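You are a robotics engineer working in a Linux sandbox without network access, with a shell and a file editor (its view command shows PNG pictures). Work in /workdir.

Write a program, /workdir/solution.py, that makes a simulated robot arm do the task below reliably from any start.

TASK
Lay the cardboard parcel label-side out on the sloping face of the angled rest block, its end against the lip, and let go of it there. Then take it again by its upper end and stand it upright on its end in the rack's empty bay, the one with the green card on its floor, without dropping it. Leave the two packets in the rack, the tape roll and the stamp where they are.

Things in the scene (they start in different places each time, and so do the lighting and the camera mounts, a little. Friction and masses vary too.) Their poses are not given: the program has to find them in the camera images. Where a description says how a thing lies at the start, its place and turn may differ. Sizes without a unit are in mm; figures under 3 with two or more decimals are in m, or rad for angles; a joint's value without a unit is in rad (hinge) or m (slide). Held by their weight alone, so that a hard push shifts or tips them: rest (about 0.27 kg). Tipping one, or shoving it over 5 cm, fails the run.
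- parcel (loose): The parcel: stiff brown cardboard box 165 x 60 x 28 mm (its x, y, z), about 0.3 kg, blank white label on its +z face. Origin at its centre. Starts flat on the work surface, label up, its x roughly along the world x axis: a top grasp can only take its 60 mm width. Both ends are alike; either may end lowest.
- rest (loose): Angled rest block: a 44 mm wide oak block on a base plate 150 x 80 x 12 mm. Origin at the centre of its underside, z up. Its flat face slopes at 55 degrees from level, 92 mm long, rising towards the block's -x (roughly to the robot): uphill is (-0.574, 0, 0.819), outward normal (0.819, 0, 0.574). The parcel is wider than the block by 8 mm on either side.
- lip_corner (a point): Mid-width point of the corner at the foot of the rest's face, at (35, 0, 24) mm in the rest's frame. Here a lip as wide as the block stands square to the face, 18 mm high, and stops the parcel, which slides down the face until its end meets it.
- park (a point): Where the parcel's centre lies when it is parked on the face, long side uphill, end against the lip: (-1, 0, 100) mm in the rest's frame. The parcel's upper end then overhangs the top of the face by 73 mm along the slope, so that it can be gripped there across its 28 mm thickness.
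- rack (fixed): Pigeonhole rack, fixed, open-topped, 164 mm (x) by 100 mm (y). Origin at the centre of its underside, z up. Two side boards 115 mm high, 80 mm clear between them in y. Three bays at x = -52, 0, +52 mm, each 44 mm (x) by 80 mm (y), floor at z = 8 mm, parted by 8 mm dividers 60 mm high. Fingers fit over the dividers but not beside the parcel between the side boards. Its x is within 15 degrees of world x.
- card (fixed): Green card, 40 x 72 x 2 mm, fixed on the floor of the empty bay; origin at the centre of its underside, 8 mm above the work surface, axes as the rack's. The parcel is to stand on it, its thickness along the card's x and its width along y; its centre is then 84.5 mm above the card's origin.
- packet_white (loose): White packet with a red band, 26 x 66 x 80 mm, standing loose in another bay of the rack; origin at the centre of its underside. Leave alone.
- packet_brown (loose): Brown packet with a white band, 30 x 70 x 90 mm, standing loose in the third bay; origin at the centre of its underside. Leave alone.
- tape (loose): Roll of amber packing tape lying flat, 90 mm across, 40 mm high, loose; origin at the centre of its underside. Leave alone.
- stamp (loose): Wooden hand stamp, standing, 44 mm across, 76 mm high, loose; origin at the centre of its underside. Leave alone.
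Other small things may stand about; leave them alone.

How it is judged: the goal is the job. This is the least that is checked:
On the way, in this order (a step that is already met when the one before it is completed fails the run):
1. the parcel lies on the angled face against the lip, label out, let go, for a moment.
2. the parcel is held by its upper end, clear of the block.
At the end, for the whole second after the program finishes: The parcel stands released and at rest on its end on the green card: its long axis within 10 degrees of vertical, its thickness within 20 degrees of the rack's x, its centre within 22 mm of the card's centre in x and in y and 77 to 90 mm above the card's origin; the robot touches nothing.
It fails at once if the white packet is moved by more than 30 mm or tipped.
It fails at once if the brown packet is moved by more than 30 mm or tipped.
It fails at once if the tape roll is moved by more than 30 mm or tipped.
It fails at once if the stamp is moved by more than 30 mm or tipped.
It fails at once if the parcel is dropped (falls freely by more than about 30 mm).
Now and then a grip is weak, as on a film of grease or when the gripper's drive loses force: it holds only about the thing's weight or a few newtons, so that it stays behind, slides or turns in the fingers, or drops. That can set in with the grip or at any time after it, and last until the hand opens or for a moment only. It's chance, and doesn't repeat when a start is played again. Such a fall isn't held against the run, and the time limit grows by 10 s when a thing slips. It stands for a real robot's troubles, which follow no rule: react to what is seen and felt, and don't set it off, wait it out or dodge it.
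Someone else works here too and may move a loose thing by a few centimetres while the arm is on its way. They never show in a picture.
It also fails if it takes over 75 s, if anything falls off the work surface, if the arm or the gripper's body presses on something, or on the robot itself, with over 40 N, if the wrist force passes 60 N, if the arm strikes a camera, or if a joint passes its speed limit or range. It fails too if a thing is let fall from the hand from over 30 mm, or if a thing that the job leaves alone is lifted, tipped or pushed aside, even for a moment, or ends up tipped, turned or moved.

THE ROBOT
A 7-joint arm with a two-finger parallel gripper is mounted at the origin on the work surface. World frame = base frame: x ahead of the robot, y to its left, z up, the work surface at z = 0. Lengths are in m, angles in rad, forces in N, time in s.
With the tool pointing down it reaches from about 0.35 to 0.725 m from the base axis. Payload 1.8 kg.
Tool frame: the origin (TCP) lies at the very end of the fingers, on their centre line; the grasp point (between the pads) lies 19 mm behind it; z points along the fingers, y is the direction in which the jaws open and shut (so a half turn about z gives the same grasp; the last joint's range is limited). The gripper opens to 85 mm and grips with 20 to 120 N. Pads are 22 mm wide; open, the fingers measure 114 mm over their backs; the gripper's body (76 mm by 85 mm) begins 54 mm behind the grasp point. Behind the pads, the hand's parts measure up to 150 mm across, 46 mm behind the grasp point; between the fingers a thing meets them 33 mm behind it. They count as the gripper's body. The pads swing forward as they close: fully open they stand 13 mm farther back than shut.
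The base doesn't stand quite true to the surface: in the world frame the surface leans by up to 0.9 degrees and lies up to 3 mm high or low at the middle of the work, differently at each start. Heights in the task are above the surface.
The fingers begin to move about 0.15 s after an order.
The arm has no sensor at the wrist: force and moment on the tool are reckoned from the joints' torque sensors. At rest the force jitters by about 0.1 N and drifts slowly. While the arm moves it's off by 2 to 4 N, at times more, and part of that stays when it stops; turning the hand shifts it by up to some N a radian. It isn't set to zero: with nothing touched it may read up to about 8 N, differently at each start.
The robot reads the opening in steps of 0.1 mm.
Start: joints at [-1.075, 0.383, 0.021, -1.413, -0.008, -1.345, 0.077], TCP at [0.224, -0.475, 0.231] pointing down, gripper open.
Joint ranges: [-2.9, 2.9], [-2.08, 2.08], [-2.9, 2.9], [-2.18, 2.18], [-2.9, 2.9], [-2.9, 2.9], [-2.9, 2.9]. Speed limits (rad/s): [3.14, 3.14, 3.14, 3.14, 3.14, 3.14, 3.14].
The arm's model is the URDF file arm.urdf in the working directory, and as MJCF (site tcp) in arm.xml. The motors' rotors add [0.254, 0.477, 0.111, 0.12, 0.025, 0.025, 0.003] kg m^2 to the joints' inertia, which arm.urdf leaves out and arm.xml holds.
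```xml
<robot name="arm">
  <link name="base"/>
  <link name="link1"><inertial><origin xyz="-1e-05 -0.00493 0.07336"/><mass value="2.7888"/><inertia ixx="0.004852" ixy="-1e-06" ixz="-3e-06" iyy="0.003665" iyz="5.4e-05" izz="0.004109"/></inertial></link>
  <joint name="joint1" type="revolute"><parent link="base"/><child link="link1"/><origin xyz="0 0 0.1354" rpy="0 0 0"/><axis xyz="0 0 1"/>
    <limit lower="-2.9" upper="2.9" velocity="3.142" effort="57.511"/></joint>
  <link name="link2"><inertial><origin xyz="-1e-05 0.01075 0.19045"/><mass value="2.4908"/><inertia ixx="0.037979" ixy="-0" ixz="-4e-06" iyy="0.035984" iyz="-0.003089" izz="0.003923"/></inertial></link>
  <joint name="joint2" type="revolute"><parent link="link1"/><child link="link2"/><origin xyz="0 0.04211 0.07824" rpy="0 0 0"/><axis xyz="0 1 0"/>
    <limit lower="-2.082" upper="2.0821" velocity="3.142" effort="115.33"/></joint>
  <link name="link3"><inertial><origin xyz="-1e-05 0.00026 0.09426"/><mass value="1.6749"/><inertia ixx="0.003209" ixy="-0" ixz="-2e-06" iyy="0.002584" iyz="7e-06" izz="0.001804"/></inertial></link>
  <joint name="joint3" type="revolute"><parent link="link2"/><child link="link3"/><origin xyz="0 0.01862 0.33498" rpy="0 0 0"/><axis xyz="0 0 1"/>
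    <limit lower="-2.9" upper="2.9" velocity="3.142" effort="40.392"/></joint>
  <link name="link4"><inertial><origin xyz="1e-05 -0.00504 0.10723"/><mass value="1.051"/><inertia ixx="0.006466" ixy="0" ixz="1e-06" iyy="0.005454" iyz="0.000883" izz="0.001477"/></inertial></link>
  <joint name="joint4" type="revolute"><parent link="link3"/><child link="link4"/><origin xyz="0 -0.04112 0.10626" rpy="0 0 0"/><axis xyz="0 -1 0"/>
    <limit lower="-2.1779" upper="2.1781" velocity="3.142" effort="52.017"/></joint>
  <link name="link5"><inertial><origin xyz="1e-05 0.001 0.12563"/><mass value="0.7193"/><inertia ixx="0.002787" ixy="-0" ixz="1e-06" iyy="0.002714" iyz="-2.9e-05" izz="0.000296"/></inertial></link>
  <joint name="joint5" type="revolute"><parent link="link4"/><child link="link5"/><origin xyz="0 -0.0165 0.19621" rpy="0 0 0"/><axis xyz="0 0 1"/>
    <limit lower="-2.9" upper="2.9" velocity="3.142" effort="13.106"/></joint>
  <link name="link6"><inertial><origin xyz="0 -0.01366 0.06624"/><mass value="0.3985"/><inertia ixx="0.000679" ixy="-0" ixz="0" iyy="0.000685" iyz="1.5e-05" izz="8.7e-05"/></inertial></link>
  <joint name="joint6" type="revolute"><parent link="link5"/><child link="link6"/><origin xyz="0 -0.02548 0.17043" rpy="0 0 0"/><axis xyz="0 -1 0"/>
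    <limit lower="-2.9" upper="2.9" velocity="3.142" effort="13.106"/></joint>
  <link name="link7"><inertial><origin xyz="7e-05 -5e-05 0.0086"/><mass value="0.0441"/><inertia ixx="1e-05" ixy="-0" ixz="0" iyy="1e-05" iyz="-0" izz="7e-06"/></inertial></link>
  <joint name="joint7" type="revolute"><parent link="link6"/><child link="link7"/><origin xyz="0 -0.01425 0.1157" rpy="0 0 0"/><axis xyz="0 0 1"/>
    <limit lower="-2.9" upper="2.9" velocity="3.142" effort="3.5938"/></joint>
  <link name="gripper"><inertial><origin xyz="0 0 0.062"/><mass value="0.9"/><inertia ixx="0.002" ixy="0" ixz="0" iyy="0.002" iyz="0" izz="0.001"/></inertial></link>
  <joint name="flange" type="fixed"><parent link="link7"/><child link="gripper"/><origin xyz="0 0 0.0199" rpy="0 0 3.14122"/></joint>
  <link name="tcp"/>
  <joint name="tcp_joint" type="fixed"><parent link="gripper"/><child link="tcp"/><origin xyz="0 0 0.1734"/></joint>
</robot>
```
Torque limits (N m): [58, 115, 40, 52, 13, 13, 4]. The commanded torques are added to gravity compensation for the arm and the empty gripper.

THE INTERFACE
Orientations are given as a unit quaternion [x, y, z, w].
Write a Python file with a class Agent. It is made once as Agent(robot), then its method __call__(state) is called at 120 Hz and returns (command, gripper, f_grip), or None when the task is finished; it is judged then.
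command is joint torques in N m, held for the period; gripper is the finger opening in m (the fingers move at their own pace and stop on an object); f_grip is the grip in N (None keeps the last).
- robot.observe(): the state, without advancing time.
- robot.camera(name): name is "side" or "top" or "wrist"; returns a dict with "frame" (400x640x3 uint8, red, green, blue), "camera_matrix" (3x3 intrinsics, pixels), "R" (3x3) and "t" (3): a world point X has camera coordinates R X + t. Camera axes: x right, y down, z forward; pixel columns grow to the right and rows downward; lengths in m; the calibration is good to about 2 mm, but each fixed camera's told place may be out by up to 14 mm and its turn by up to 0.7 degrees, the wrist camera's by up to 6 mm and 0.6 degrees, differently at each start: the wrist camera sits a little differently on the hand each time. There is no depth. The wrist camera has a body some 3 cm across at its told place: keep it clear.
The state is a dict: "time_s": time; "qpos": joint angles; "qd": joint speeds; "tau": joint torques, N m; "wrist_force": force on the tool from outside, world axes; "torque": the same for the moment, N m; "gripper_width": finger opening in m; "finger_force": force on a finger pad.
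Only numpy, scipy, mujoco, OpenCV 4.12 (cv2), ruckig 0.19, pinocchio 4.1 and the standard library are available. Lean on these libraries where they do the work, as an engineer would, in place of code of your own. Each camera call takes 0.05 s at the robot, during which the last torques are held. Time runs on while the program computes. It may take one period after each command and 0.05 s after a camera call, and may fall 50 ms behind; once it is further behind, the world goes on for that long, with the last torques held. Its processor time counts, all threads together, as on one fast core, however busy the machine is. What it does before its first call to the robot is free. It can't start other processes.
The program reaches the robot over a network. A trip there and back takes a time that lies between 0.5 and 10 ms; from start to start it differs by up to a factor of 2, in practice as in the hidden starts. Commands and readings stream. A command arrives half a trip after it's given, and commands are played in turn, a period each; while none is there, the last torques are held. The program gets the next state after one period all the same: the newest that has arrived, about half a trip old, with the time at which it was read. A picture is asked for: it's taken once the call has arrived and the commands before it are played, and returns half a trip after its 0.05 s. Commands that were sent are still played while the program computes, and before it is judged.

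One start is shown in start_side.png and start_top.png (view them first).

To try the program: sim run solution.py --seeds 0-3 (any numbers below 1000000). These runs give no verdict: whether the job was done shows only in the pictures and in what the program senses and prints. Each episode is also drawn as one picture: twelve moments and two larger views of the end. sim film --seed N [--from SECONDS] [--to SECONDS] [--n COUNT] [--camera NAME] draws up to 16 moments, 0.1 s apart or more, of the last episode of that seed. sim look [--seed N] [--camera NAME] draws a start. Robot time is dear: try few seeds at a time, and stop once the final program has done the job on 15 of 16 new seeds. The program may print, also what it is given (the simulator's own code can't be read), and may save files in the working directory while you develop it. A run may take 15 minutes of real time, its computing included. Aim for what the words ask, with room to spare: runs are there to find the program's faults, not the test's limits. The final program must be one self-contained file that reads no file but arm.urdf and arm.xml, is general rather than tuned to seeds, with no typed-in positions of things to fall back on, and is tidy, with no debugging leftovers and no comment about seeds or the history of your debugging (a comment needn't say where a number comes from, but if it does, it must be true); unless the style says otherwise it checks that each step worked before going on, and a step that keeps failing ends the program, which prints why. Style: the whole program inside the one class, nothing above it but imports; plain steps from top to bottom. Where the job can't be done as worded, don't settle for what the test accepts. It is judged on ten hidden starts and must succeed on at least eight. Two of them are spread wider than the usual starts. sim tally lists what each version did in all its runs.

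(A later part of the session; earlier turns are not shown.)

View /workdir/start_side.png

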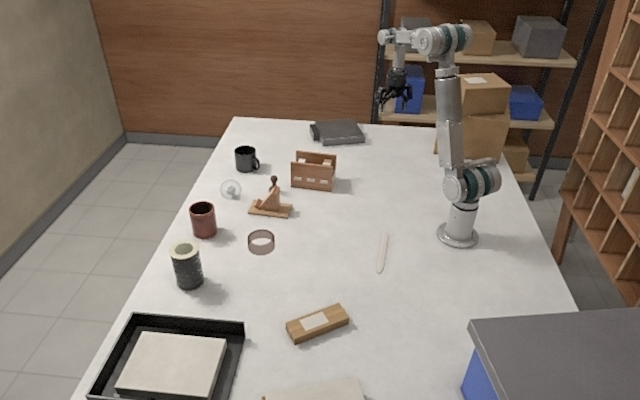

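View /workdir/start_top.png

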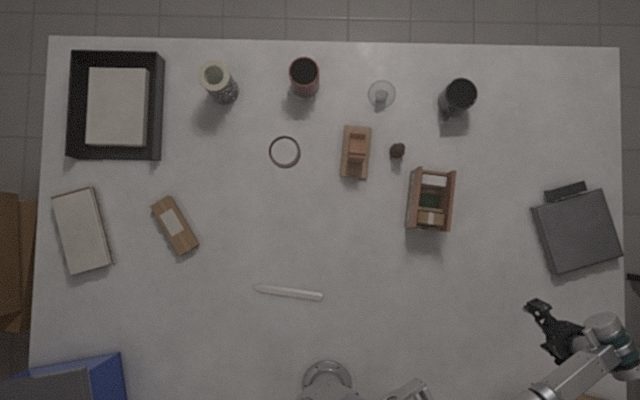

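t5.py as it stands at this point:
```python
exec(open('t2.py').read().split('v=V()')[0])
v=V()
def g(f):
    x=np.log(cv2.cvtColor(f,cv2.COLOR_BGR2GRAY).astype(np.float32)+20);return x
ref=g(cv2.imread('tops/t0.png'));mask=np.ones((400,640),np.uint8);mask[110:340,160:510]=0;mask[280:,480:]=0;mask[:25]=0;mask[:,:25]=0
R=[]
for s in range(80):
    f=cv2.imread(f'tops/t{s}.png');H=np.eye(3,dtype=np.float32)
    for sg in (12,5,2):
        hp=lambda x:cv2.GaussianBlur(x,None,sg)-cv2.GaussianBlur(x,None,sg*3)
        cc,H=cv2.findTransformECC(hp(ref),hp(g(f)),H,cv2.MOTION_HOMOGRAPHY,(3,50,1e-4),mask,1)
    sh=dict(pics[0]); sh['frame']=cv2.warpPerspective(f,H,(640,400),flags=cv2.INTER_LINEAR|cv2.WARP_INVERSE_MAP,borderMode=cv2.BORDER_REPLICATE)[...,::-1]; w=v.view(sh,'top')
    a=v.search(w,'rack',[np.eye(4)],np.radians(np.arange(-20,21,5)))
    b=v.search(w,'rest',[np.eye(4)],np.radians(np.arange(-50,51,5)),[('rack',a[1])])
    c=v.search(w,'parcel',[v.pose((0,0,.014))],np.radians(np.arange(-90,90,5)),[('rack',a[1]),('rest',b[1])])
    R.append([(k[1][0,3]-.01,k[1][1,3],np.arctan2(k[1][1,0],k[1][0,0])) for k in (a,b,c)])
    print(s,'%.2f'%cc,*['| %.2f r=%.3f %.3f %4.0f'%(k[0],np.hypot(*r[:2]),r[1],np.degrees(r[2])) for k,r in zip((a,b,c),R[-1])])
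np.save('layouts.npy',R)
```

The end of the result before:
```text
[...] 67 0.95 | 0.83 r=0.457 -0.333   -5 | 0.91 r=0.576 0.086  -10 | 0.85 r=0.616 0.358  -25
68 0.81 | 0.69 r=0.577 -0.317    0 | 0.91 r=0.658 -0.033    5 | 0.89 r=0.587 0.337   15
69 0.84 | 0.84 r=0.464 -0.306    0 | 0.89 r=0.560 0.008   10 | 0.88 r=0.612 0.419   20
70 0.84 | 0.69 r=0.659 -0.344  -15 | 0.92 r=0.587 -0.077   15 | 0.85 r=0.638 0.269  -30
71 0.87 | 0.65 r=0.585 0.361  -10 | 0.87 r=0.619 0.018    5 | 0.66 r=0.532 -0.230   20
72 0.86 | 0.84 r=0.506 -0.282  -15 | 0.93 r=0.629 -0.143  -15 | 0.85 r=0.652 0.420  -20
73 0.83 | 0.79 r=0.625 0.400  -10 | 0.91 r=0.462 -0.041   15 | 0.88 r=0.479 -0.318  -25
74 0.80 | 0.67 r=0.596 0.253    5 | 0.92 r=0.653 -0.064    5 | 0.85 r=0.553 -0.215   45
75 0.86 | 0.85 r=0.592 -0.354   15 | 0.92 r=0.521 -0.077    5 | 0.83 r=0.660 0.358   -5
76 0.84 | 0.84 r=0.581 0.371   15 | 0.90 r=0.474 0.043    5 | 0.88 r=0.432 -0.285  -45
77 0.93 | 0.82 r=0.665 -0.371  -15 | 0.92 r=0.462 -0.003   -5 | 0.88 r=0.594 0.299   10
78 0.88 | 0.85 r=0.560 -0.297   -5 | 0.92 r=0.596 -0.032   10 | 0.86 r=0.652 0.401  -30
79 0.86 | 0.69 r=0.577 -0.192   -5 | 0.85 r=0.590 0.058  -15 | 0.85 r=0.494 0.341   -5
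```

```bash
cd /workdir; cat > solution.py <<'E'
"""Park a parcel on a sloping rest, take it again by its upper end and stand it in a rack."""
from itertools import product
from types import SimpleNamespace

import cv2
import mujoco
import numpy as np
import ruckig
from numpy.linalg import inv, norm
from scipy.interpolate import CubicSpline
from scipy.optimize import least_squares


class Agent:
    """The steps are generators that yield once per control period. Poses are 4x4 matrices."""

    class Setback(Exception):
        """A step did not work."""

    DT = 1 / 120
    UP = np.array([0.0, 0.0, 1.0])

    # The job
    MAX_SETBACKS = 5
    PARCEL_MASS = 0.3
    LABEL = np.array([(-25, -20, 14), (45, -20, 14), (45, 20, 14), (-25, 20, 14)]) / 1000
    BAYS = (-0.052, 0.0, 0.052)
    CARD_TOP = 0.010
    OPEN = 0.085
    GRIP_FORCE = 80

    # The arm
    KP = np.array([500, 1000, 250, 450, 70, 70, 10.0])
    KD = np.array([25, 45, 10, 18, 2, 2, 0.15])
    DRY_FRICTION = np.array([1.3, 3.7, 0.9, 2.1, 0.33, 0.33, 0.08])
    VISCOUS_FRICTION = np.array([1.5, 2.0, 1.0, 1.1, 0.7, 0.7, 0.24])
    MAX_SPEED = np.array([1.3, 1.0, 1.3, 1.3, 1.7, 1.7, 2.1])
    MAX_ACCELERATION = np.array([2.5, 2.2, 3.0, 3.0, 5.0, 5.0, 7.0])

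    # Spread (x, y, z, then turns about them) expected of a thing that stands on the surface
    ON_SURFACE = (0.03, 0.03, 0.006, 0.008, 0.008, 0.2)

    def __init__(self, robot):
        self.robot = robot
        self.model = mujoco.MjModel.from_xml_path("arm.xml")
        self.data = mujoco.MjData(self.model)

        def prism(profile, y0, y1):
            return np.array([(x, y, z) for x, z in profile for y in (y0, y1)]) / 1000

        def box(x, y0, y1, z0, z1):
            return prism([(-x, z0), (x, z0), (x, z1), (-x, z1)], y0, y1)

        self.shapes = {
            "parcel": [box(82.5, -30, 30, -14, 14)],
            "rest": [box(75, -40, 40, 0, 12),
                     prism([(35, 24), (-17.8, 99.4), (-31, 90), (-31, 12), (35, 12)], -22, 22),
                     prism([(35, 24), (49.7, 34.3), (56.5, 24.5), (40, 13)], -22, 22)],
            "rack": [box(82, 40, 50, 0, 115), box(82, -50, -40, 0, 115), box(82, -40, 40, 0, 60)],
        }
        # The turns that map the parcel onto itself; the first two keep the label's side
        self.symmetries = [self.pose(turn=np.pi * np.array(axis))
                           for axis in ((0, 0, 0), (0, 0, 1), (1, 0, 0), (0, 1, 0))]
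        self.park = self.pose((-0.0008, 0, 0.0996), (0, np.radians(55), 0))

        self.rack = self.rest = self.parcel = self.bay = None
        self.bystanders = []
        self.laid = False
        self.in_hand = None
        self.held_width = None
        self.mount = None
        self.mount_fix = np.eye(4)

        self.state = None
        self.q_ref = self.q_motor = self.q_home = None
        self.v_ref, self.a_ref, self.integral = np.zeros((3, 7))
        self.force = np.zeros(3)
        self.opening = self.OPEN
        self.steps = self.job()

    def __call__(self, state):
        if self.state is None:
            self.state = state
            self.q_ref, self.q_motor, self.q_home = np.tile(state["qpos"], (3, 1))
        elapsed = state["time_s"] - self.state["time_s"]
        self.state = state
        self.force += 0.2 * (state["wrist_force"] - self.force)
        try:
            next(self.steps)
        except StopIteration:
            return None
        return self.torques(elapsed), self.opening, self.GRIP_FORCE

    # ------------------------------------------------------------------ the job

    def job(self):
        setbacks = 0
        while True:
            try:
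                if self.bay is None:
                    yield from self.survey()
                elif setbacks:
                    yield from self.find_parcel_again()
                while not (self.laid and self.stands_in_bay()):
                    lies_flat = abs(self.parcel[2, 2]) > 0.8
                    if self.laid and not lies_flat:
                        yield from self.take(self.end_grips(), self.standing_poses)
                        yield from self.stand_in_rack()
                    else:
                        grips = self.width_grips() if lies_flat else self.end_grips()
                        yield from self.take(grips, self.parked_poses)
                        yield from self.lay_on_rest()
                print("Done: the parcel stands on the green card.")
                return
            except self.Setback as why:
                setbacks += 1
                if setbacks > self.MAX_SETBACKS:
                    print(f"Giving up: {why}.")
                    return
                print(f"{self.state['time_s']:.1f} s: {why}; trying again.")

    def survey(self):
        """Find everything from above, then measure it with the wrist camera."""
        top = yield from self.picture("top")
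        flat = self.pose((0, 0, 0.014))
        found = {}
        for thing, attitude, span in (("rack", np.eye(4), 20), ("rest", np.eye(4), 50), ("parcel", flat, 90)):
            score, found[thing] = yield from self.search(top, thing, attitude, range(-span, span + 1, 10), found)
            if score < 0.35:
                raise self.Setback(f"the {thing} is not to be seen from above")
        self.bystanders = [spot for spot, _ in self.blobs(top, self.wood(top, found), min_area=40)]

        # The rack is fixed, so views of it from several sides also calibrate the wrist camera
        views = []
        for yaw, lean in ((-75, 22), (0, 0), (75, -22)):
            views.append((yield from self.look_at(found["rack"][:3, 3] + 0.07 * self.UP, yaw, lean)))
        rack, _ = yield from self.fit(views[1:2], "rack", found["rack"], self.ON_SURFACE, reach=32)
        self.rack, support = yield from self.fit(views, "rack", rack, self.ON_SURFACE, calibrate=True)
        if support < 0.55:
            raise self.Setback("the rack's outline does not match the pictures")
        bay = self.green_bay(views)

        self.rest = self.level(found["rest"])
        yield from self.measure_rest()
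        self.parcel = self.level(found["parcel"])
        self.bay = bay
        yield from self.measure_parcel([self.parcel @ s for s in self.symmetries[:2]], self.ON_SURFACE)

    def measure_rest(self):
        view = yield from self.look_at(self.rest[:3, 3], distance=0.32)
        self.rest, support = yield from self.refit([view], "rest", [self.rest], self.ON_SURFACE)
        if support < 0.55:
            raise self.Setback("the rest's outline does not match the picture")

    def measure_parcel(self, guesses, spread):
        view = yield from self.look_at(guesses[0][:3, 3], distance=0.31)
        self.parcel, support = yield from self.refit([view], "parcel", guesses, spread)
        if support < 0.55:
            raise self.Setback("the parcel's outline does not match the picture")

    def take(self, grips, goals):
        """Grip the parcel in a way that also reaches one of the goals, and lift it."""
        for _ in range(4):
            grip, hover = yield from self.choose_grip(grips, goals())
            yield from self.move_joints(hover)
            view = yield from self.picture("wrist")
            planned = self.parcel
            spread = (0.02, 0.02, 0.002, 0.01, 0.01, 0.1) if abs(planned[2, 2]) > 0.8 else \
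                (0.002, 0.002, 0.002, 0.01, 0.01, 0.01)
            self.parcel, support = yield from self.refit([view], "parcel", [planned], spread)
            if support < 0.35:
                raise self.Setback("the parcel is not where it was")
            if self.distance(planned, self.parcel) < 0.012:
                break
        else:
            raise self.Setback("the parcel does not stay still")

        hand = self.parcel @ grip
        approach, lift = self.approach_and_lift(hand)
        yield from self.move_straight(self.shift(hand, 0.6 * approach), 0.2)
        if (yield from self.move_straight(hand, 0.09, guard=14)):
            yield from self.move_straight(self.shift(hand, approach), 0.15)
            raise self.Setback("the hand met something on its way down to the parcel")
        yield from self.settle()

        width = 0.060 if abs(grip[1, 1]) > 0.9 else 0.028
        yield from self.move_fingers(0.0)
        if abs(self.state["gripper_width"] - width) > 0.006:
            yield from self.move_fingers(self.OPEN)
            yield from self.move_straight(self.shift(hand, approach), 0.15)
            raise self.Setback("the fingers did not close on the parcel")
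        self.held_width = self.state["gripper_width"]
        self.in_hand = inv(self.hand()) @ self.parcel
        self.in_hand[1, 3] = 0.0
        yield from self.move_straight(self.shift(hand, lift), 0.15)

    def lay_on_rest(self):
        """Lower the parcel along the face to the lip, let go and check that it lies there."""
        view = yield from self.look_at(self.rest[:3, 3], distance=0.38, aside=0.4)
        yield from self.measure_in_hand(view)
        self.rest, support = yield from self.refit([view], "rest", [self.rest], self.ON_SURFACE)
        if support < 0.4:
            raise self.Setback("the rest is not where it was")

        goal, hover = self.choose_goal(self.parked_poses())
        yield from self.move_joints(hover)
        yield from self.measure_in_hand((yield from self.picture("wrist")))
        hand = goal.pose @ inv(self.in_hand)
        yield from self.move_straight(self.shift(hand, 0.2 * goal.way_out), 0.12, guard=12)
        yield from self.move_straight(hand, 0.04, guard=8)
        yield from self.settle()
        yield from self.let_go()
        yield from self.move_straight(self.shift(hand, 1.2 * goal.way_out), 0.2)

        view = yield from self.picture("wrist")
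        self.parcel, support = yield from self.refit(
            [view], "parcel", [goal.pose], (0.006, 0.008, 0.003, 0.01, 0.01, 0.05))
        if support < 0.4 or not self.is_parked():
            raise self.Setback("the parcel did not come to lie against the lip")
        self.laid = self.laid or self.parcel[2, 2] > 0

    def stand_in_rack(self):
        """Lower the parcel into the empty bay until it meets the card, let go and check that it stands."""
        yield from self.measure_in_hand((yield from self.picture("wrist")))
        goal, hover = self.choose_goal(self.standing_poses())
        yield from self.move_joints(hover)
        yield from self.measure_in_hand((yield from self.picture("wrist")))
        hand = goal.pose @ inv(self.in_hand)
        yield from self.move_straight(self.shift(hand, goal.way_out), 0.1)
        yield from self.settle()
        if not (yield from self.move_straight(self.shift(hand, 0.012 * self.UP), 0.08, guard=10)):
            yield from self.settle()
            yield from self.move_straight(self.shift(hand, -0.006 * self.UP), 0.015, guard=5)
        if self.hand()[2, 3] > hand[2, 3] + 0.015:
            yield from self.move_straight(self.shift(hand, goal.way_out), 0.1)
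            raise self.Setback("the parcel met something on its way into the bay")
        yield from self.let_go()
        yield from self.move_straight(self.shift(hand, 0.8 * goal.way_out), 0.15)

        view = yield from self.picture("wrist")
        self.parcel, support = yield from self.refit(
            [view], "parcel", [goal.pose], (0.003, 0.006, 0.006, 0.05, 0.01, 0.01))
        if support < 0.2 or not self.stands_in_bay():
            raise self.Setback("the parcel does not stand on the card")

    def measure_in_hand(self, view):
        """Update where the parcel sits between the pads."""
        hand = inv(view.world_to_camera) @ inv(self.mount)
        across_width = self.held_width > 0.045
        spread = (0.002, 0.0007, 0.002, 0.004, 0.02, 0.004) if across_width else \
            (0.002, 0.002, 0.0007, 0.004, 0.004, 0.01)
        parcel, support = yield from self.fit([view], "parcel", hand @ self.in_hand, spread)
        self.in_hand = inv(hand) @ parcel

    def find_parcel_again(self):
        raise self.Setback("no recovery yet")
        yield

    def let_go(self):
        self.in_hand = self.held_width = None
        yield from self.move_fingers(self.OPEN)

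    def is_parked(self):
        local = inv(self.rest @ self.park) @ self.parcel
        return (np.abs(local[:3, 3]) < (0.009, 0.015, 0.007)).all() and (np.abs(np.diag(local)) > 0.985).all()

    def stands_in_bay(self):
        local = inv(self.bay) @ self.parcel
        return (np.abs(local[:3, 3]) < (0.007, 0.014, 0.012)).all() and abs(local[0, 0]) > 0.99

    # ------------------------------------------------------------------ grips and goals

    def width_grips(self):
        """Hand poses in the parcel's frame: across its width, leaning towards the end that will be uppermost."""
        grips = []
        for lean in range(10, 51, 5):
            point = (-0.0015 * max(lean - 35, 0), 0, 0.009)
            grip = self.pose(point, (0, -np.radians(lean), 0)) @ self.pose((0, 0, -0.019), (np.pi, 0, 0))
            grips += [(((lean - 25) / 20) ** 2, s @ grip) for s in self.symmetries]
        return grips

    def end_grips(self):
        """Hand poses in the parcel's frame: across its thickness at an end, leaning sideways if reach demands."""
        grips = []
        for lean, roll in product(range(0, 61, 10), (-90, 90)):
            share = min(lean / 30, 1)
            point = (-0.0615 - 0.004 * share, -0.011 * share, 0)
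            grip = (self.pose(point, (0, 0, np.radians(lean))) @ self.pose(turn=(0, np.pi / 2, 0))
                    @ self.pose((0, 0, 0.019), (0, 0, np.radians(roll))))
            grips += [((lean / 40) ** 2, s @ grip) for s in self.symmetries]
        return grips

    def parked_poses(self):
        """Just off the face and the lip. Label in is a last resort, from which the parcel can be turned over."""
        parked = self.rest @ self.park @ self.pose((-0.003, 0, 0.0015))
        way_out = parked[:3, :3] @ (-0.125, 0, 0.03)
        return [SimpleNamespace(pose=parked @ s, way_out=way_out, cost=0 if s[2, 2] > 0 else 50)
                for s in self.symmetries]

    def standing_poses(self):
        return [SimpleNamespace(pose=self.bay @ s, way_out=0.135 * self.rack[:3, 2], cost=0)
                for s in self.symmetries]

    def approach_and_lift(self, hand):
        """Offsets from a gripping pose: where the open hand comes from, and where it lifts to."""
        jaws = hand[:3, 1]
        approach = self.UP - jaws * jaws[2]
        approach /= norm(approach)
        lift = (approach + self.UP) / (approach[2] + 1)
        return 0.13 * approach, 0.13 * lift

    def choose_grip(self, grips, goals):
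        """The grip that is easiest on the arm at both ends of the carry, and the joints above it."""
        best = (np.inf, None, None)
        for cost, grip in sorted(grips, key=lambda entry: entry[0]):
            hand = self.parcel @ grip
            if cost >= best[0] or hand[2, 3] < self.parcel[2, 3] - 0.015:
                continue
            strain, hover = self.reach(hand, self.approach_and_lift(hand)[0])
            if cost + strain < best[0]:
                onward = min(goal.cost + self.reach(goal.pose @ grip, goal.way_out)[0] for goal in goals)
                best = min(best, (cost + strain + onward, grip, hover), key=lambda entry: entry[0])
            yield
        if best[1] is None:
            raise self.Setback("no grip on the parcel is within reach")
        return best[1:]

    def choose_goal(self, goals):
        options = [(*self.reach(goal.pose @ inv(self.in_hand), goal.way_out), goal) for goal in goals]
        cost, hover, goal = min(options, key=lambda option: option[0] + option[2].cost)
        if cost == np.inf:
            raise self.Setback("the parcel cannot be put in its place with this grip")
        return goal, hover

    def reach(self, hand, way_out):
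        """The cost of a hand pose and of the line that leads out of it, and the joints at the line's far end."""
        best = (np.inf, None)
        if hand[2, 2] > -0.35:
            return best
        crowding = (max(0.015 - self.clearance(hand), 0) / 0.005) ** 2
        for swivel in (0.0, 0.7, -0.7):
            inner = self.posture(hand, swivel)
            if inner is None:
                break
            outer = self.solve(self.shift(hand, way_out), inner)
            if outer is not None:
                cost = crowding + abs(swivel) + max(self.strain(inner), self.strain(outer))
                best = min(best, (cost, outer), key=lambda entry: entry[0])
            if abs(inner[6]) < 2.4:
                break
        return best

    def strain(self, q):
        """Zero in an easy posture; grows near a joint's limit and near full stretch."""
        room = min(np.min(self.model.jnt_range[:, 1] - np.abs(q)), 0.4 * (-q[3] - 0.15))
        return np.inf if room < 0.04 else 4 * (max(0.25 - room, 0) / 0.2) ** 2

    def clearance(self, hand):
        """Least distance of the open hand and its camera from the rack, the rest and the small things."""
        balls = np.array([(0, s * y, z, r) for s in (-1, 1) for y, z, r in
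                          ((0.047, -0.022, 0.011), (0.054, -0.045, 0.015), (0.058, -0.068, 0.018))]
                         + [(0, 0, z, 0.043) for z in (-0.11, -0.15, -0.2)] + [(*self.mount[:3, 3], 0.022)])
        centres = self.apply(hand, balls[:, :3])
        boxes = [(self.rack, (-0.082, -0.05, 0), (0.082, 0.05, 0.115)),
                 (self.rest, (-0.031, -0.022, 0), (0.02, 0.022, 0.1)),
                 (self.rest, (-0.075, -0.04, 0), (0.075, 0.04, 0.012))]
        boxes += [(self.pose(spot), (-0.025, -0.025, -0.04), (0.025, 0.025, 0.045)) for spot in self.bystanders]
        gaps = []
        for frame, low, high in boxes:
            local = self.apply(inv(frame), centres)
            gaps.append(norm(local - np.clip(local, low, high), axis=1) - balls[:, 3])
        return np.min(gaps)

    # ------------------------------------------------------------------ vision

    def look_at(self, point, yaw=0, lean=0, distance=0.30, aside=0.0):
        """Take a wrist picture that shows the point above the fingers; aside puts it beside a held parcel."""
        if self.mount is None:
            view = yield from self.picture("wrist")
            self.mount = inv(view.world_to_camera @ self.hand())
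        bearing = np.arctan2(point[1], point[0])
        sight = distance * np.array([aside, -0.2, 1.0])
        options = []
        for pitch in (0, -12, 12, -24):
            hand = (self.pose(turn=(0, 0, bearing)) @ self.pose(turn=np.radians((lean, pitch, 0)))
                    @ self.pose(turn=(0, 0, np.radians(yaw))) @ self.pose(turn=(np.pi, 0, 0)))
            hand[:3, 3] = point - self.apply(hand @ self.mount, sight)
            q = self.posture(hand)
            if q is not None:
                options.append((self.strain(q) + abs(pitch) / 20, q))
        cost, q = min(options, key=lambda option: option[0], default=(np.inf, None))
        if cost == np.inf:
            raise self.Setback("the wrist camera cannot be brought over the thing")
        yield from self.move_joints(q)
        return (yield from self.picture("wrist"))

    def picture(self, camera):
        """A picture taken at rest, balanced on the grey surface so that only wood and cardboard are 'brown'."""
        yield from self.settle()
        shot = self.robot.camera(camera)
        rgb = shot["frame"].astype(np.float32)
        pixels = rgb[20:300:6, 60:580:6].reshape(-1, 3)
        rgb /= np.median(pixels[(pixels[:, 0] < 1.3 * pixels[:, 2]) & (pixels.sum(axis=1) > 150)], axis=0)
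        world_to_camera = np.eye(4)
        world_to_camera[:3] = np.c_[shot["R"], shot["t"]]
        view = SimpleNamespace(camera=camera, matrix=np.array(shot["camera_matrix"]), world_to_camera=world_to_camera,
                               rgb=rgb, brown=rgb[..., 0] - rgb[..., 2], grey=cv2.cvtColor(rgb, cv2.COLOR_RGB2GRAY))
        yield
        return view

    def green_bay(self, views):
        """The pose of the parcel standing in the bay whose floor is green."""
        grid = np.array(list(product(np.linspace(-0.017, 0.017, 7), np.linspace(-0.03, 0.03, 7), [self.CARD_TOP])))
        shares = np.zeros(len(self.BAYS))
        for view, (i, x) in product(views, enumerate(self.BAYS)):
            red, green, blue = self.sample(view.rgb, self.project(view, self.rack, grid + (x, 0, 0))[None])[0].T
            shares[i] += np.mean(green > 1.15 * np.maximum(red, blue)) / len(views)
        if shares.max() < 0.05:
            raise self.Setback("no bay shows a green card")
        return self.rack @ self.pose((self.BAYS[shares.argmax()], 0, self.CARD_TOP + 0.0825), (0, np.pi / 2, 0))

    def wood(self, view, known):
        """1 where the picture shows wood or cardboard, 0 elsewhere, and in between over the known things."""
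        wood = np.clip(12.5 * view.brown / (cv2.GaussianBlur(view.grey, None, 1.5) + 0.1) - 1, 0, 1)
        for thing, pose in known.items():
            wood[cv2.dilate(self.silhouette(view, thing, pose), np.ones((7, 7))) > 0] = 0.3
        return wood

    def blobs(self, view, wood, min_area):
        """Place and pixel box of each brown patch within the arm's reach."""
        camera = inv(view.world_to_camera)
        _, _, stats, centres = cv2.connectedComponentsWithStats((wood > 0.5).astype(np.uint8))
        for (*box, area), centre in zip(stats[1:], centres[1:]):
            ray = camera[:3, :3] @ np.linalg.solve(view.matrix, (*centre, 1))
            spot = camera[:3, 3] - ray * (camera[2, 3] - 0.035) / ray[2]
            if area >= min_area and spot[0] > 0.15 and 0.25 < norm(spot[:2]) < 0.8:
                yield spot, box

    def search(self, view, thing, attitude, yaws, known):
        """Match the thing's silhouette against the top picture. Returns a score up to 1 and a rough pose."""
        wood, camera = self.wood(view, known), inv(view.world_to_camera)
        best = (-1, None)
        for spot, (x, y, w, h) in self.blobs(view, wood, min_area=150):
            corner = np.maximum((x - 30, y - 30), 0)
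            window = wood[corner[1]:y + h + 30, corner[0]:x + w + 30]
            for yaw in yaws:
                pose = self.pose((*spot[:2], 0), (0, 0, np.radians(yaw))) @ attitude
                inside = self.silhouette(view, thing, pose)
                around = cv2.dilate(inside, np.ones((9, 9)))
                if thing == "parcel" and self.label_shows(view, pose):
                    cv2.fillConvexPoly(inside, self.project(view, pose, self.LABEL).round().astype(np.int32), 0)
                u, v, du, dv = cv2.boundingRect(around)
                if dv > window.shape[0] or du > window.shape[1]:
                    continue
                inside, around = (mask[v:v + dv, u:u + du].astype(np.float32) for mask in (inside, around))
                around -= inside
                if thing == "rack":
                    inside -= cv2.erode(inside, np.ones((11, 11)))
                match = cv2.matchTemplate(window, inside / inside.sum() - around / around.sum(), cv2.TM_CCORR)
                _, score, _, at = cv2.minMaxLoc(match)
                if score > best[0]:
                    pose[:2, 3] += camera[:2, :2] @ (corner + at - (u, v)) * camera[2, 3] / view.matrix[0, 0]
                    best = (score, pose)
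                yield
        return best

    def refit(self, views, thing, guesses, spread):
        """Fit the thing near each guess; if none fits well it may have been moved, so try farther out."""
        best = (None, -1)
        for reach in (16, 64):
            for guess in guesses:
                best = max(best, (yield from self.fit(views, thing, guess, spread, reach)), key=lambda fit: fit[1])
            if best[1] > 0.8:
                break
        return best

    def fit(self, views, thing, guess, spread, reach=16, calibrate=False):
        """Pull the thing's outline onto the edges in the pictures, looking up to reach pixels away.

        Returns the pose and the share of the outline that lies on an edge."""
        spread = np.r_[spread, [0.004] * 3 + [0.007] * 3 if calibrate else []]

        def place(x):
            x = x * spread
            if calibrate:
                self.mount_fix = self.pose(x[6:9], x[9:])
            return guess @ self.pose(x[:3], x[3:6])

        def residuals(x, matches, scale):
            pose = place(x)
            gaps = np.hstack([((self.project(view, pose, points) - pixels) * normals).sum(axis=1)
                              for view, (points, normals, pixels, _) in zip(views, matches)])
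            return np.r_[0.4 * scale * np.sign(gaps) * np.sqrt(np.log1p((gaps / scale) ** 2)), x]

        x = np.zeros(len(spread))
        for step in (r for r in (64, 48, 32, 24, 16, 10, 6, 4, 3) if r <= reach):
            pose = place(x)
            matches = [self.match_edges(view, thing, pose, step) for view in views]
            x = least_squares(residuals, x, args=(matches, step / 5), method="lm", ftol=1e-3,
                              max_nfev=8 * len(x)).x
            yield
        pose = place(x)
        matches = [self.match_edges(view, thing, pose, 2) for view in views]
        return pose, sum(len(m[0]) for m in matches) / max(sum(m[3] for m in matches), 30)

    def match_edges(self, view, thing, pose, reach):
        """For points on the outline, the nearby place where brown gives way to grey or white."""
        points, normals = self.outline(view, thing, pose)
        if not len(points):
            return points, normals, normals, 0
        pixels = self.project(view, pose, points)
        steps = np.arange(-reach - 4, reach + 5)
        lines = pixels[:, None] + steps[:, None] * normals[:, None]
        brown, grey = self.sample(view.brown, lines), self.sample(view.grey, lines)
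        drop = brown[:, 1:-5] + brown[:, 2:-4] - brown[:, 4:-2] - brown[:, 5:-1]
        before, here, after = drop[:, :-2], drop[:, 1:-1], drop[:, 2:]
        lit = grey[:, 8:] > 0.28
        is_edge = (here >= before) & (here > after) & (here > 0.05) & (brown[:, 8:] < 0.4 * brown[:, :-8]) & lit
        merit = is_edge * np.minimum(here, 0.15) * (1 - 0.5 * np.abs(steps[4:-4]) / reach)
        rows = np.flatnonzero(is_edge.any(axis=1))
        at = rows, merit[rows].argmax(axis=1)
        offsets = at[1] - reach + 0.5 * (after[at] - before[at]) / (2 * here[at] - before[at] - after[at])
        return points[rows], normals[rows], pixels[rows] + offsets[:, None] * normals[rows], lit[:, reach].sum()

    def outline(self, view, thing, pose):
        """Points on the thing's silhouette and its label's rim, with image normals that point away from the brown."""
        loops = [(part, 1) for part in self.shapes[thing]]
        if thing == "parcel" and self.label_shows(view, pose):
            loops.append((self.LABEL, -1))
        rows = [np.zeros((0, 6))]
        for corners, side in loops:
            pixels = self.project(view, pose, corners)
            ring = cv2.convexHull(pixels.astype(np.float32), returnPoints=False)[:, 0]
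            for a, b in zip(ring, np.roll(ring, -1)):
                du, dv = pixels[b] - pixels[a]
                length = np.hypot(du, dv)
                if length > 8:
                    along = np.linspace(3 / length, 1 - 3 / length, min(int(length / 3), 40))[:, None]
                    rows.append(np.c_[corners[a] + along * (corners[b] - corners[a]),
                                      np.tile((side * dv / length, -side * du / length, side), (len(along), 1))])
        points, normals, sides = np.split(np.vstack(rows), (3, 5), axis=1)
        beyond = self.project(view, pose, points) + 4 * normals
        keep = ((beyond > 8) & (beyond < np.array(view.grey.shape[::-1]) - 8)).all(axis=1)
        u, v = beyond[keep].round().astype(int).T
        keep[keep] = (sides[keep, 0] < 0) | (self.silhouette(view, thing, pose)[v, u] == 0)
        return points[keep], normals[keep]

    def silhouette(self, view, thing, pose):
        mask = np.zeros(view.grey.shape, np.uint8)
        for part in self.shapes[thing]:
            cv2.fillConvexPoly(mask, cv2.convexHull(self.project(view, pose, part).round().astype(np.int32)), 1)
        return mask

    def label_shows(self, view, pose):
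        eye = inv(view.world_to_camera @ pose)[:3, 3] - self.LABEL.mean(axis=0)
        return eye[2] > 0.3 * norm(eye)

    def project(self, view, pose, points):
        to_camera = view.world_to_camera @ pose
        if view.camera == "wrist":
            to_camera = self.mount_fix @ to_camera
        rays = self.apply(to_camera, points) @ view.matrix.T
        return rays[:, :2] / np.maximum(rays[:, 2:], 0.01)

    @staticmethod
    def sample(image, pixels):
        return cv2.remap(image, pixels.astype(np.float32), None, cv2.INTER_LINEAR, borderMode=cv2.BORDER_REPLICATE)

    def level(self, pose):
        """A pose from the top picture, given the lean of the surface as the rack shows it."""
        lean = np.cross(self.UP, self.rack[:3, 2])
        return self.pose(pose[:3, 3], lean) @ self.pose(-pose[:3, 3]) @ pose

    # ------------------------------------------------------------------ motion

    def move_joints(self, q):
        yield from self.follow([self.q_ref, q])

    def move_straight(self, hand, speed, guard=None):
        """Move the hand along a line. Returns True if it stopped early at a force above guard."""
        start = self.hand(self.q_ref)
        line = hand[:3, 3] - start[:3, 3]
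        turn = cv2.Rodrigues(start[:3, :3].T @ hand[:3, :3])[0].ravel()
        path = [self.q_ref]
        for share in np.linspace(0, 1, 7)[1:]:
            q = self.solve(self.shift(start @ self.pose(turn=share * turn), share * line), path[-1])
            if q is None or (np.abs(q) > self.model.jnt_range[:, 1] - 0.015).any():
                raise self.Setback("the hand's path leaves the arm's reach")
            path.append(q)
        return (yield from self.follow(path, speed / max(norm(line), 1e-3), guard))

    def follow(self, path, max_rate=5.0, guard=None):
        """Run through the joint positions, from rest to rest; brake on contact or if the parcel is lost."""
        spline = CubicSpline(np.linspace(0, 1, len(path)), path)
        slope = np.abs(spline(np.linspace(0, 1, 20), 1)).max(axis=0) + 1e-3
        planner, plan, now = ruckig.Ruckig(1, self.DT), ruckig.InputParameter(1), ruckig.OutputParameter(1)
        acceleration = min(np.min(self.MAX_ACCELERATION / slope), 6 * max_rate)
        plan.current_position, plan.target_position = [0.0], [1.0]
        plan.max_velocity = [min(np.min(self.MAX_SPEED / slope), max_rate)]
        plan.max_acceleration, plan.max_jerk = [acceleration], [5 * acceleration]
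        unloaded, touched, result = self.force.copy(), False, ruckig.Result.Working
        while result == ruckig.Result.Working:
            touched = touched or (guard is not None and norm(self.force - unloaded) > guard)
            if touched or (guard is not None and self.parcel_lost()):
                plan.control_interface = ruckig.ControlInterface.Velocity
                plan.max_acceleration, plan.max_jerk = [3 * acceleration], [100 * acceleration]
            result = planner.update(plan, now)
            now.pass_to_input(plan)
            s, rate, change = now.new_position[0], now.new_velocity[0], now.new_acceleration[0]
            self.q_ref, self.v_ref = spline(s), spline(s, 1) * rate
            self.a_ref = spline(s, 1) * change + spline(s, 2) * rate ** 2
            yield
        self.v_ref, self.a_ref = np.zeros((2, 7))
        if self.parcel_lost():
            raise self.Setback("the parcel slipped out of the fingers")
        return touched

    def parcel_lost(self):
        return self.held_width is not None and self.state["gripper_width"] < self.held_width - 0.008

    def settle(self):
        """Wait until the hand is still and on its target, but not for long."""
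        target, trail = self.hand(self.q_ref)[:3, 3], []
        for _ in range(70):
            trail.append(self.hand()[:3, 3])
            if len(trail) > 12 and norm(trail[-1] - target) < 0.0015 and np.ptp(trail[-12:], axis=0).max() < 0.0008:
                return
            yield

    def move_fingers(self, opening):
        """Order an opening and wait until the fingers have stopped."""
        self.opening, widths = opening, []
        for _ in range(300):
            widths.append(self.state["gripper_width"])
            if len(widths) > 45 and np.ptp(widths[-12:]) < 0.0003:
                return
            yield

    def torques(self, elapsed):
        """PID with feedforward of inertia, friction and the parcel's weight."""
        q, qd = self.state["qpos"], self.state["qd"]
        # The gears have play and qd is the motors' speed: a stiff loop on the links' angles alone would ring
        self.q_motor += qd * min(elapsed, 2 * self.DT)
        self.q_motor += (q - self.q_motor) * np.minimum(elapsed / np.array([0.2] * 6 + [self.DT]), 1)
        error = self.q_ref - self.q_motor
        self.integral = np.clip(self.integral + 2.5 * self.KP * error * self.DT,
                                -self.DRY_FRICTION, self.DRY_FRICTION)

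        hand = self.hand(q)
        mujoco.mj_crb(self.model, self.data)
        torque = np.zeros(7)
        mujoco.mj_mulM(self.model, self.data, torque, self.a_ref)
        if self.in_hand is not None and not self.parcel_lost():
            jacobian = np.zeros((3, 7))
            mujoco.mj_jac(self.model, self.data, jacobian, None, (hand @ self.in_hand)[:3, 3].copy(),
                          self.model.nbody - 1)
            torque += 9.81 * self.PARCEL_MASS * jacobian[2]
        torque += self.DRY_FRICTION * np.clip((self.v_ref + 5 * error) / 0.02, -1, 1)
        torque += self.VISCOUS_FRICTION * self.v_ref
        return torque + self.KP * error + self.KD * (self.v_ref - qd) + self.integral

    # ------------------------------------------------------------------ kinematics

    def hand(self, q=None):
        """The pose of the TCP at the given joint angles, or at the measured ones."""
        self.data.qpos[:] = self.state["qpos"] if q is None else q
        mujoco.mj_kinematics(self.model, self.data)
        mujoco.mj_comPos(self.model, self.data)
        pose = np.eye(4)
        pose[:3, :3], pose[:3, 3] = self.data.site_xmat[0].reshape(3, 3), self.data.site_xpos[0]
        return pose

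    def posture(self, hand, swivel=0.0):
        """Elbow-up joint angles for a hand pose, or None."""
        wrist = hand[:3, 3] - 0.3 * hand[:3, 2]
        q = np.array([np.arctan2(wrist[1], wrist[0]), 0.5, swivel, -1.5, 0.0, -1.1, 0.0])
        local = self.hand(q)[:3, :3].T @ hand[:3, :3]
        q[6] = np.arctan2(local[1, 0] - local[0, 1], local[0, 0] + local[1, 1])
        q = self.solve(hand, q, swivel)
        if q is not None:
            q[6] = (q[6] + np.pi) % (2 * np.pi) - np.pi
        return q

    def solve(self, hand, q, swivel=None):
        """Inverse kinematics from a start q; the spare freedom draws joint 3 to swivel and keeps joint 5 small."""
        q, jacobian = q.copy(), np.zeros((6, 7))
        for i in range(30):
            now = self.hand(q)
            error = np.r_[hand[:3, 3] - now[:3, 3], cv2.Rodrigues(hand[:3, :3] @ now[:3, :3].T)[0].ravel()]
            shaping = swivel is not None and i < 8
            if norm(error) < 3e-5 and not shaping:
                return q
            mujoco.mj_jacSite(self.model, self.data, jacobian[:3], jacobian[3:], 0)
            wish = np.zeros(7)
            if shaping:
                wish[[2, 4]] = 0.8 * (swivel - q[2]), -0.15 * q[4]
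            step = wish + jacobian.T @ np.linalg.solve(jacobian @ jacobian.T + 2e-5 * np.eye(6),
                                                       error - jacobian @ wish)
            q += step * min(1, 0.4 / np.abs(step).max())
        return None

    @staticmethod
    def pose(position=(0, 0, 0), turn=(0, 0, 0)):
        pose = np.eye(4)
        pose[:3, :3], pose[:3, 3] = cv2.Rodrigues(np.array(turn, float))[0], position
        return pose

    @staticmethod
    def shift(pose, offset):
        moved = pose.copy()
        moved[:3, 3] += offset
        return moved

    @staticmethod
    def apply(pose, points):
        return points @ pose[:3, :3].T + pose[:3, 3]

    def distance(self, a, b):
        """How far the parcel's corners lie apart between two of its poses, at most."""
        corners = self.shapes["parcel"][0]
        return norm(self.apply(a, corners) - self.apply(b, corners), axis=1).max()
E
cat > kin.py <<'E'
# kinematic dry run of the job over many layouts
import numpy as np,sys,time
from solution import *
np.set_printoptions(precision=2,suppress=True,linewidth=220)
def drain(g):
    try:
        while True: next(g)
    except StopIteration as e: return e.value
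class K(Agent):
    def picture(s,c):
        return SimpleNamespace(world_to_camera=inv(s.hand(s.q_ref)@s.mount)); yield
    def fit(s,v,t,g,*a,**k): return g,1.; yield
    def settle(s): s.t+=.25; return; yield
    def move_fingers(s,o):
        s.t+=.8; s.state['gripper_width']=o if o else (.06 if abs(s.parcel[2,2])>.8 else .028); return; yield
    def follow(s,path,*a,**k):
        low=9;lp=9;vm=0
        for i,_ in enumerate(Agent.follow(s,path,*a,**k)):
            s.t+=s.DT; s.state['qpos']=s.q_ref
            if len(path)==2 and i%6==0:
                h=s.hand(); c=s.clearance(h)
                if s.in_hand is not None:
                    P=s.apply(h@s.in_hand,np.array(list(product(np.linspace(-.0825,.0825,9),(-.03,0,.03),(-.014,.014))))); lp=min(lp,P[:,2].min())
                    for fr,lo,hi in [(s.rack,(-.082,-.05,0),(.082,.05,.115)),(s.rest,(-.031,-.022,0),(0.0,.022,.1))]:
                        l=s.apply(inv(fr),P); c=min(c,norm(l-np.clip(l,lo,hi),axis=1).min())
                else:
                    l=s.apply(inv(s.parcel)@h,np.array([(0,y,-.015) for y in (-.05,.05)])); c=min(c,norm(l-np.clip(l,(-.0825,-.03,-.014),(.0825,.03,.014)),axis=1).min()-.012)
                low=min(low,c)
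            yield
        if len(path)==2: s.low.append(low); s.lp.append(lp)
        else: s.bend=max(s.bend,np.abs(np.diff(path,axis=0)).sum(0).max())
        s.room=min(s.room,(s.model.jnt_range[:,1]-np.abs(path)).min())
    def choose_grip(s,g,goals):
        t=time.time(); grip,h=yield from Agent.choose_grip(s,g,goals); s.ct+=time.time()-t
        s.info.append((round(np.degrees(np.arccos(min(1,max(abs(grip[2,2]) if abs(grip[1,1])>.9 else 0,abs(grip[0,2]) if abs(grip[1,1])<.9 else 0))))),round(h[6],1),round(h[2],1),round((s.parcel@grip)[2,0],1)))
        return grip,h
def trial(L,verbose=True):
    s=K(None); s.t=0; s.low=[];s.lp=[]; s.info=[]; s.bend=0; s.room=9; s.ct=0
    s.mount=np.eye(4); s.mount[:3,:3]=[[0,-.9617,-.274],[1,0,0],[0,-.274,.9617]]; s.mount[:3,3]=(.068,.022,-.1426)
    s.q_ref=np.array([-1.075,.383,.021,-1.413,-.008,-1.345,.077]); s.q_home=s.q_ref.copy(); s.state=dict(qpos=s.q_ref,gripper_width=.085,time_s=0,finger_force=80)
    s.rack,s.rest,s.parcel=[s.pose((x,y,z),(0,0,w)) for (x,y,w),z in zip(L,(0,0,.014))]
    s.bay=s.rack@s.pose((np.random.choice(s.BAYS),0,.0925),(0,np.pi/2,0)); err=''
    try:
        for yaw,lean in ((-75,22),(0,0),(75,-22)): drain(s.look_at(s.rack[:3,3]+.07*s.UP,yaw,lean))
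        drain(s.measure_rest()); drain(s.measure_parcel([s.parcel],0))
        drain(s.take(s.width_grips(),s.parked_poses)); drain(s.lay_on_rest()); drain(s.take(s.end_grips(),s.standing_poses)); drain(s.stand_in_rack())
    except Agent.Setback as e: err=str(e)
    if verbose or err or min(s.low)<.02 or s.bend>1: print(np.hypot(L[:,0],L[:,1]),np.degrees(L[:,2]-np.arctan2(L[:,1],L[:,0])).round(),np.array(s.info).ravel(),'t %.1f ct %.2f clr %.3f@%d lp %.3f bend %.2f room %.2f'%(s.t,s.ct,min(s.low,default=0),np.argmin(s.low),min(s.lp),s.bend,s.room),err)
    return err
if __name__=='__main__':
    A=np.load('layouts.npy'); np.random.seed(0)
    for L in A[:40]: trial(L)
    print('wide'); bad=0
    for i in range(200):
        L=A[i%80].copy()
        for k,(lo,hi) in enumerate(((.41,.70),(.41,.70),(.41,.72))): L[k,:2]*=np.random.uniform(lo,hi)/np.hypot(*L[k,:2])
        L[1,2]=np.random.uniform(-.4,.4)
        if min(norm(L[0,:2]-L[1,:2]),norm(L[2,:2]-L[1,:2]))>.16: bad+=bool(trial(L,False))
    print(bad)
E
python3 kin.py
```

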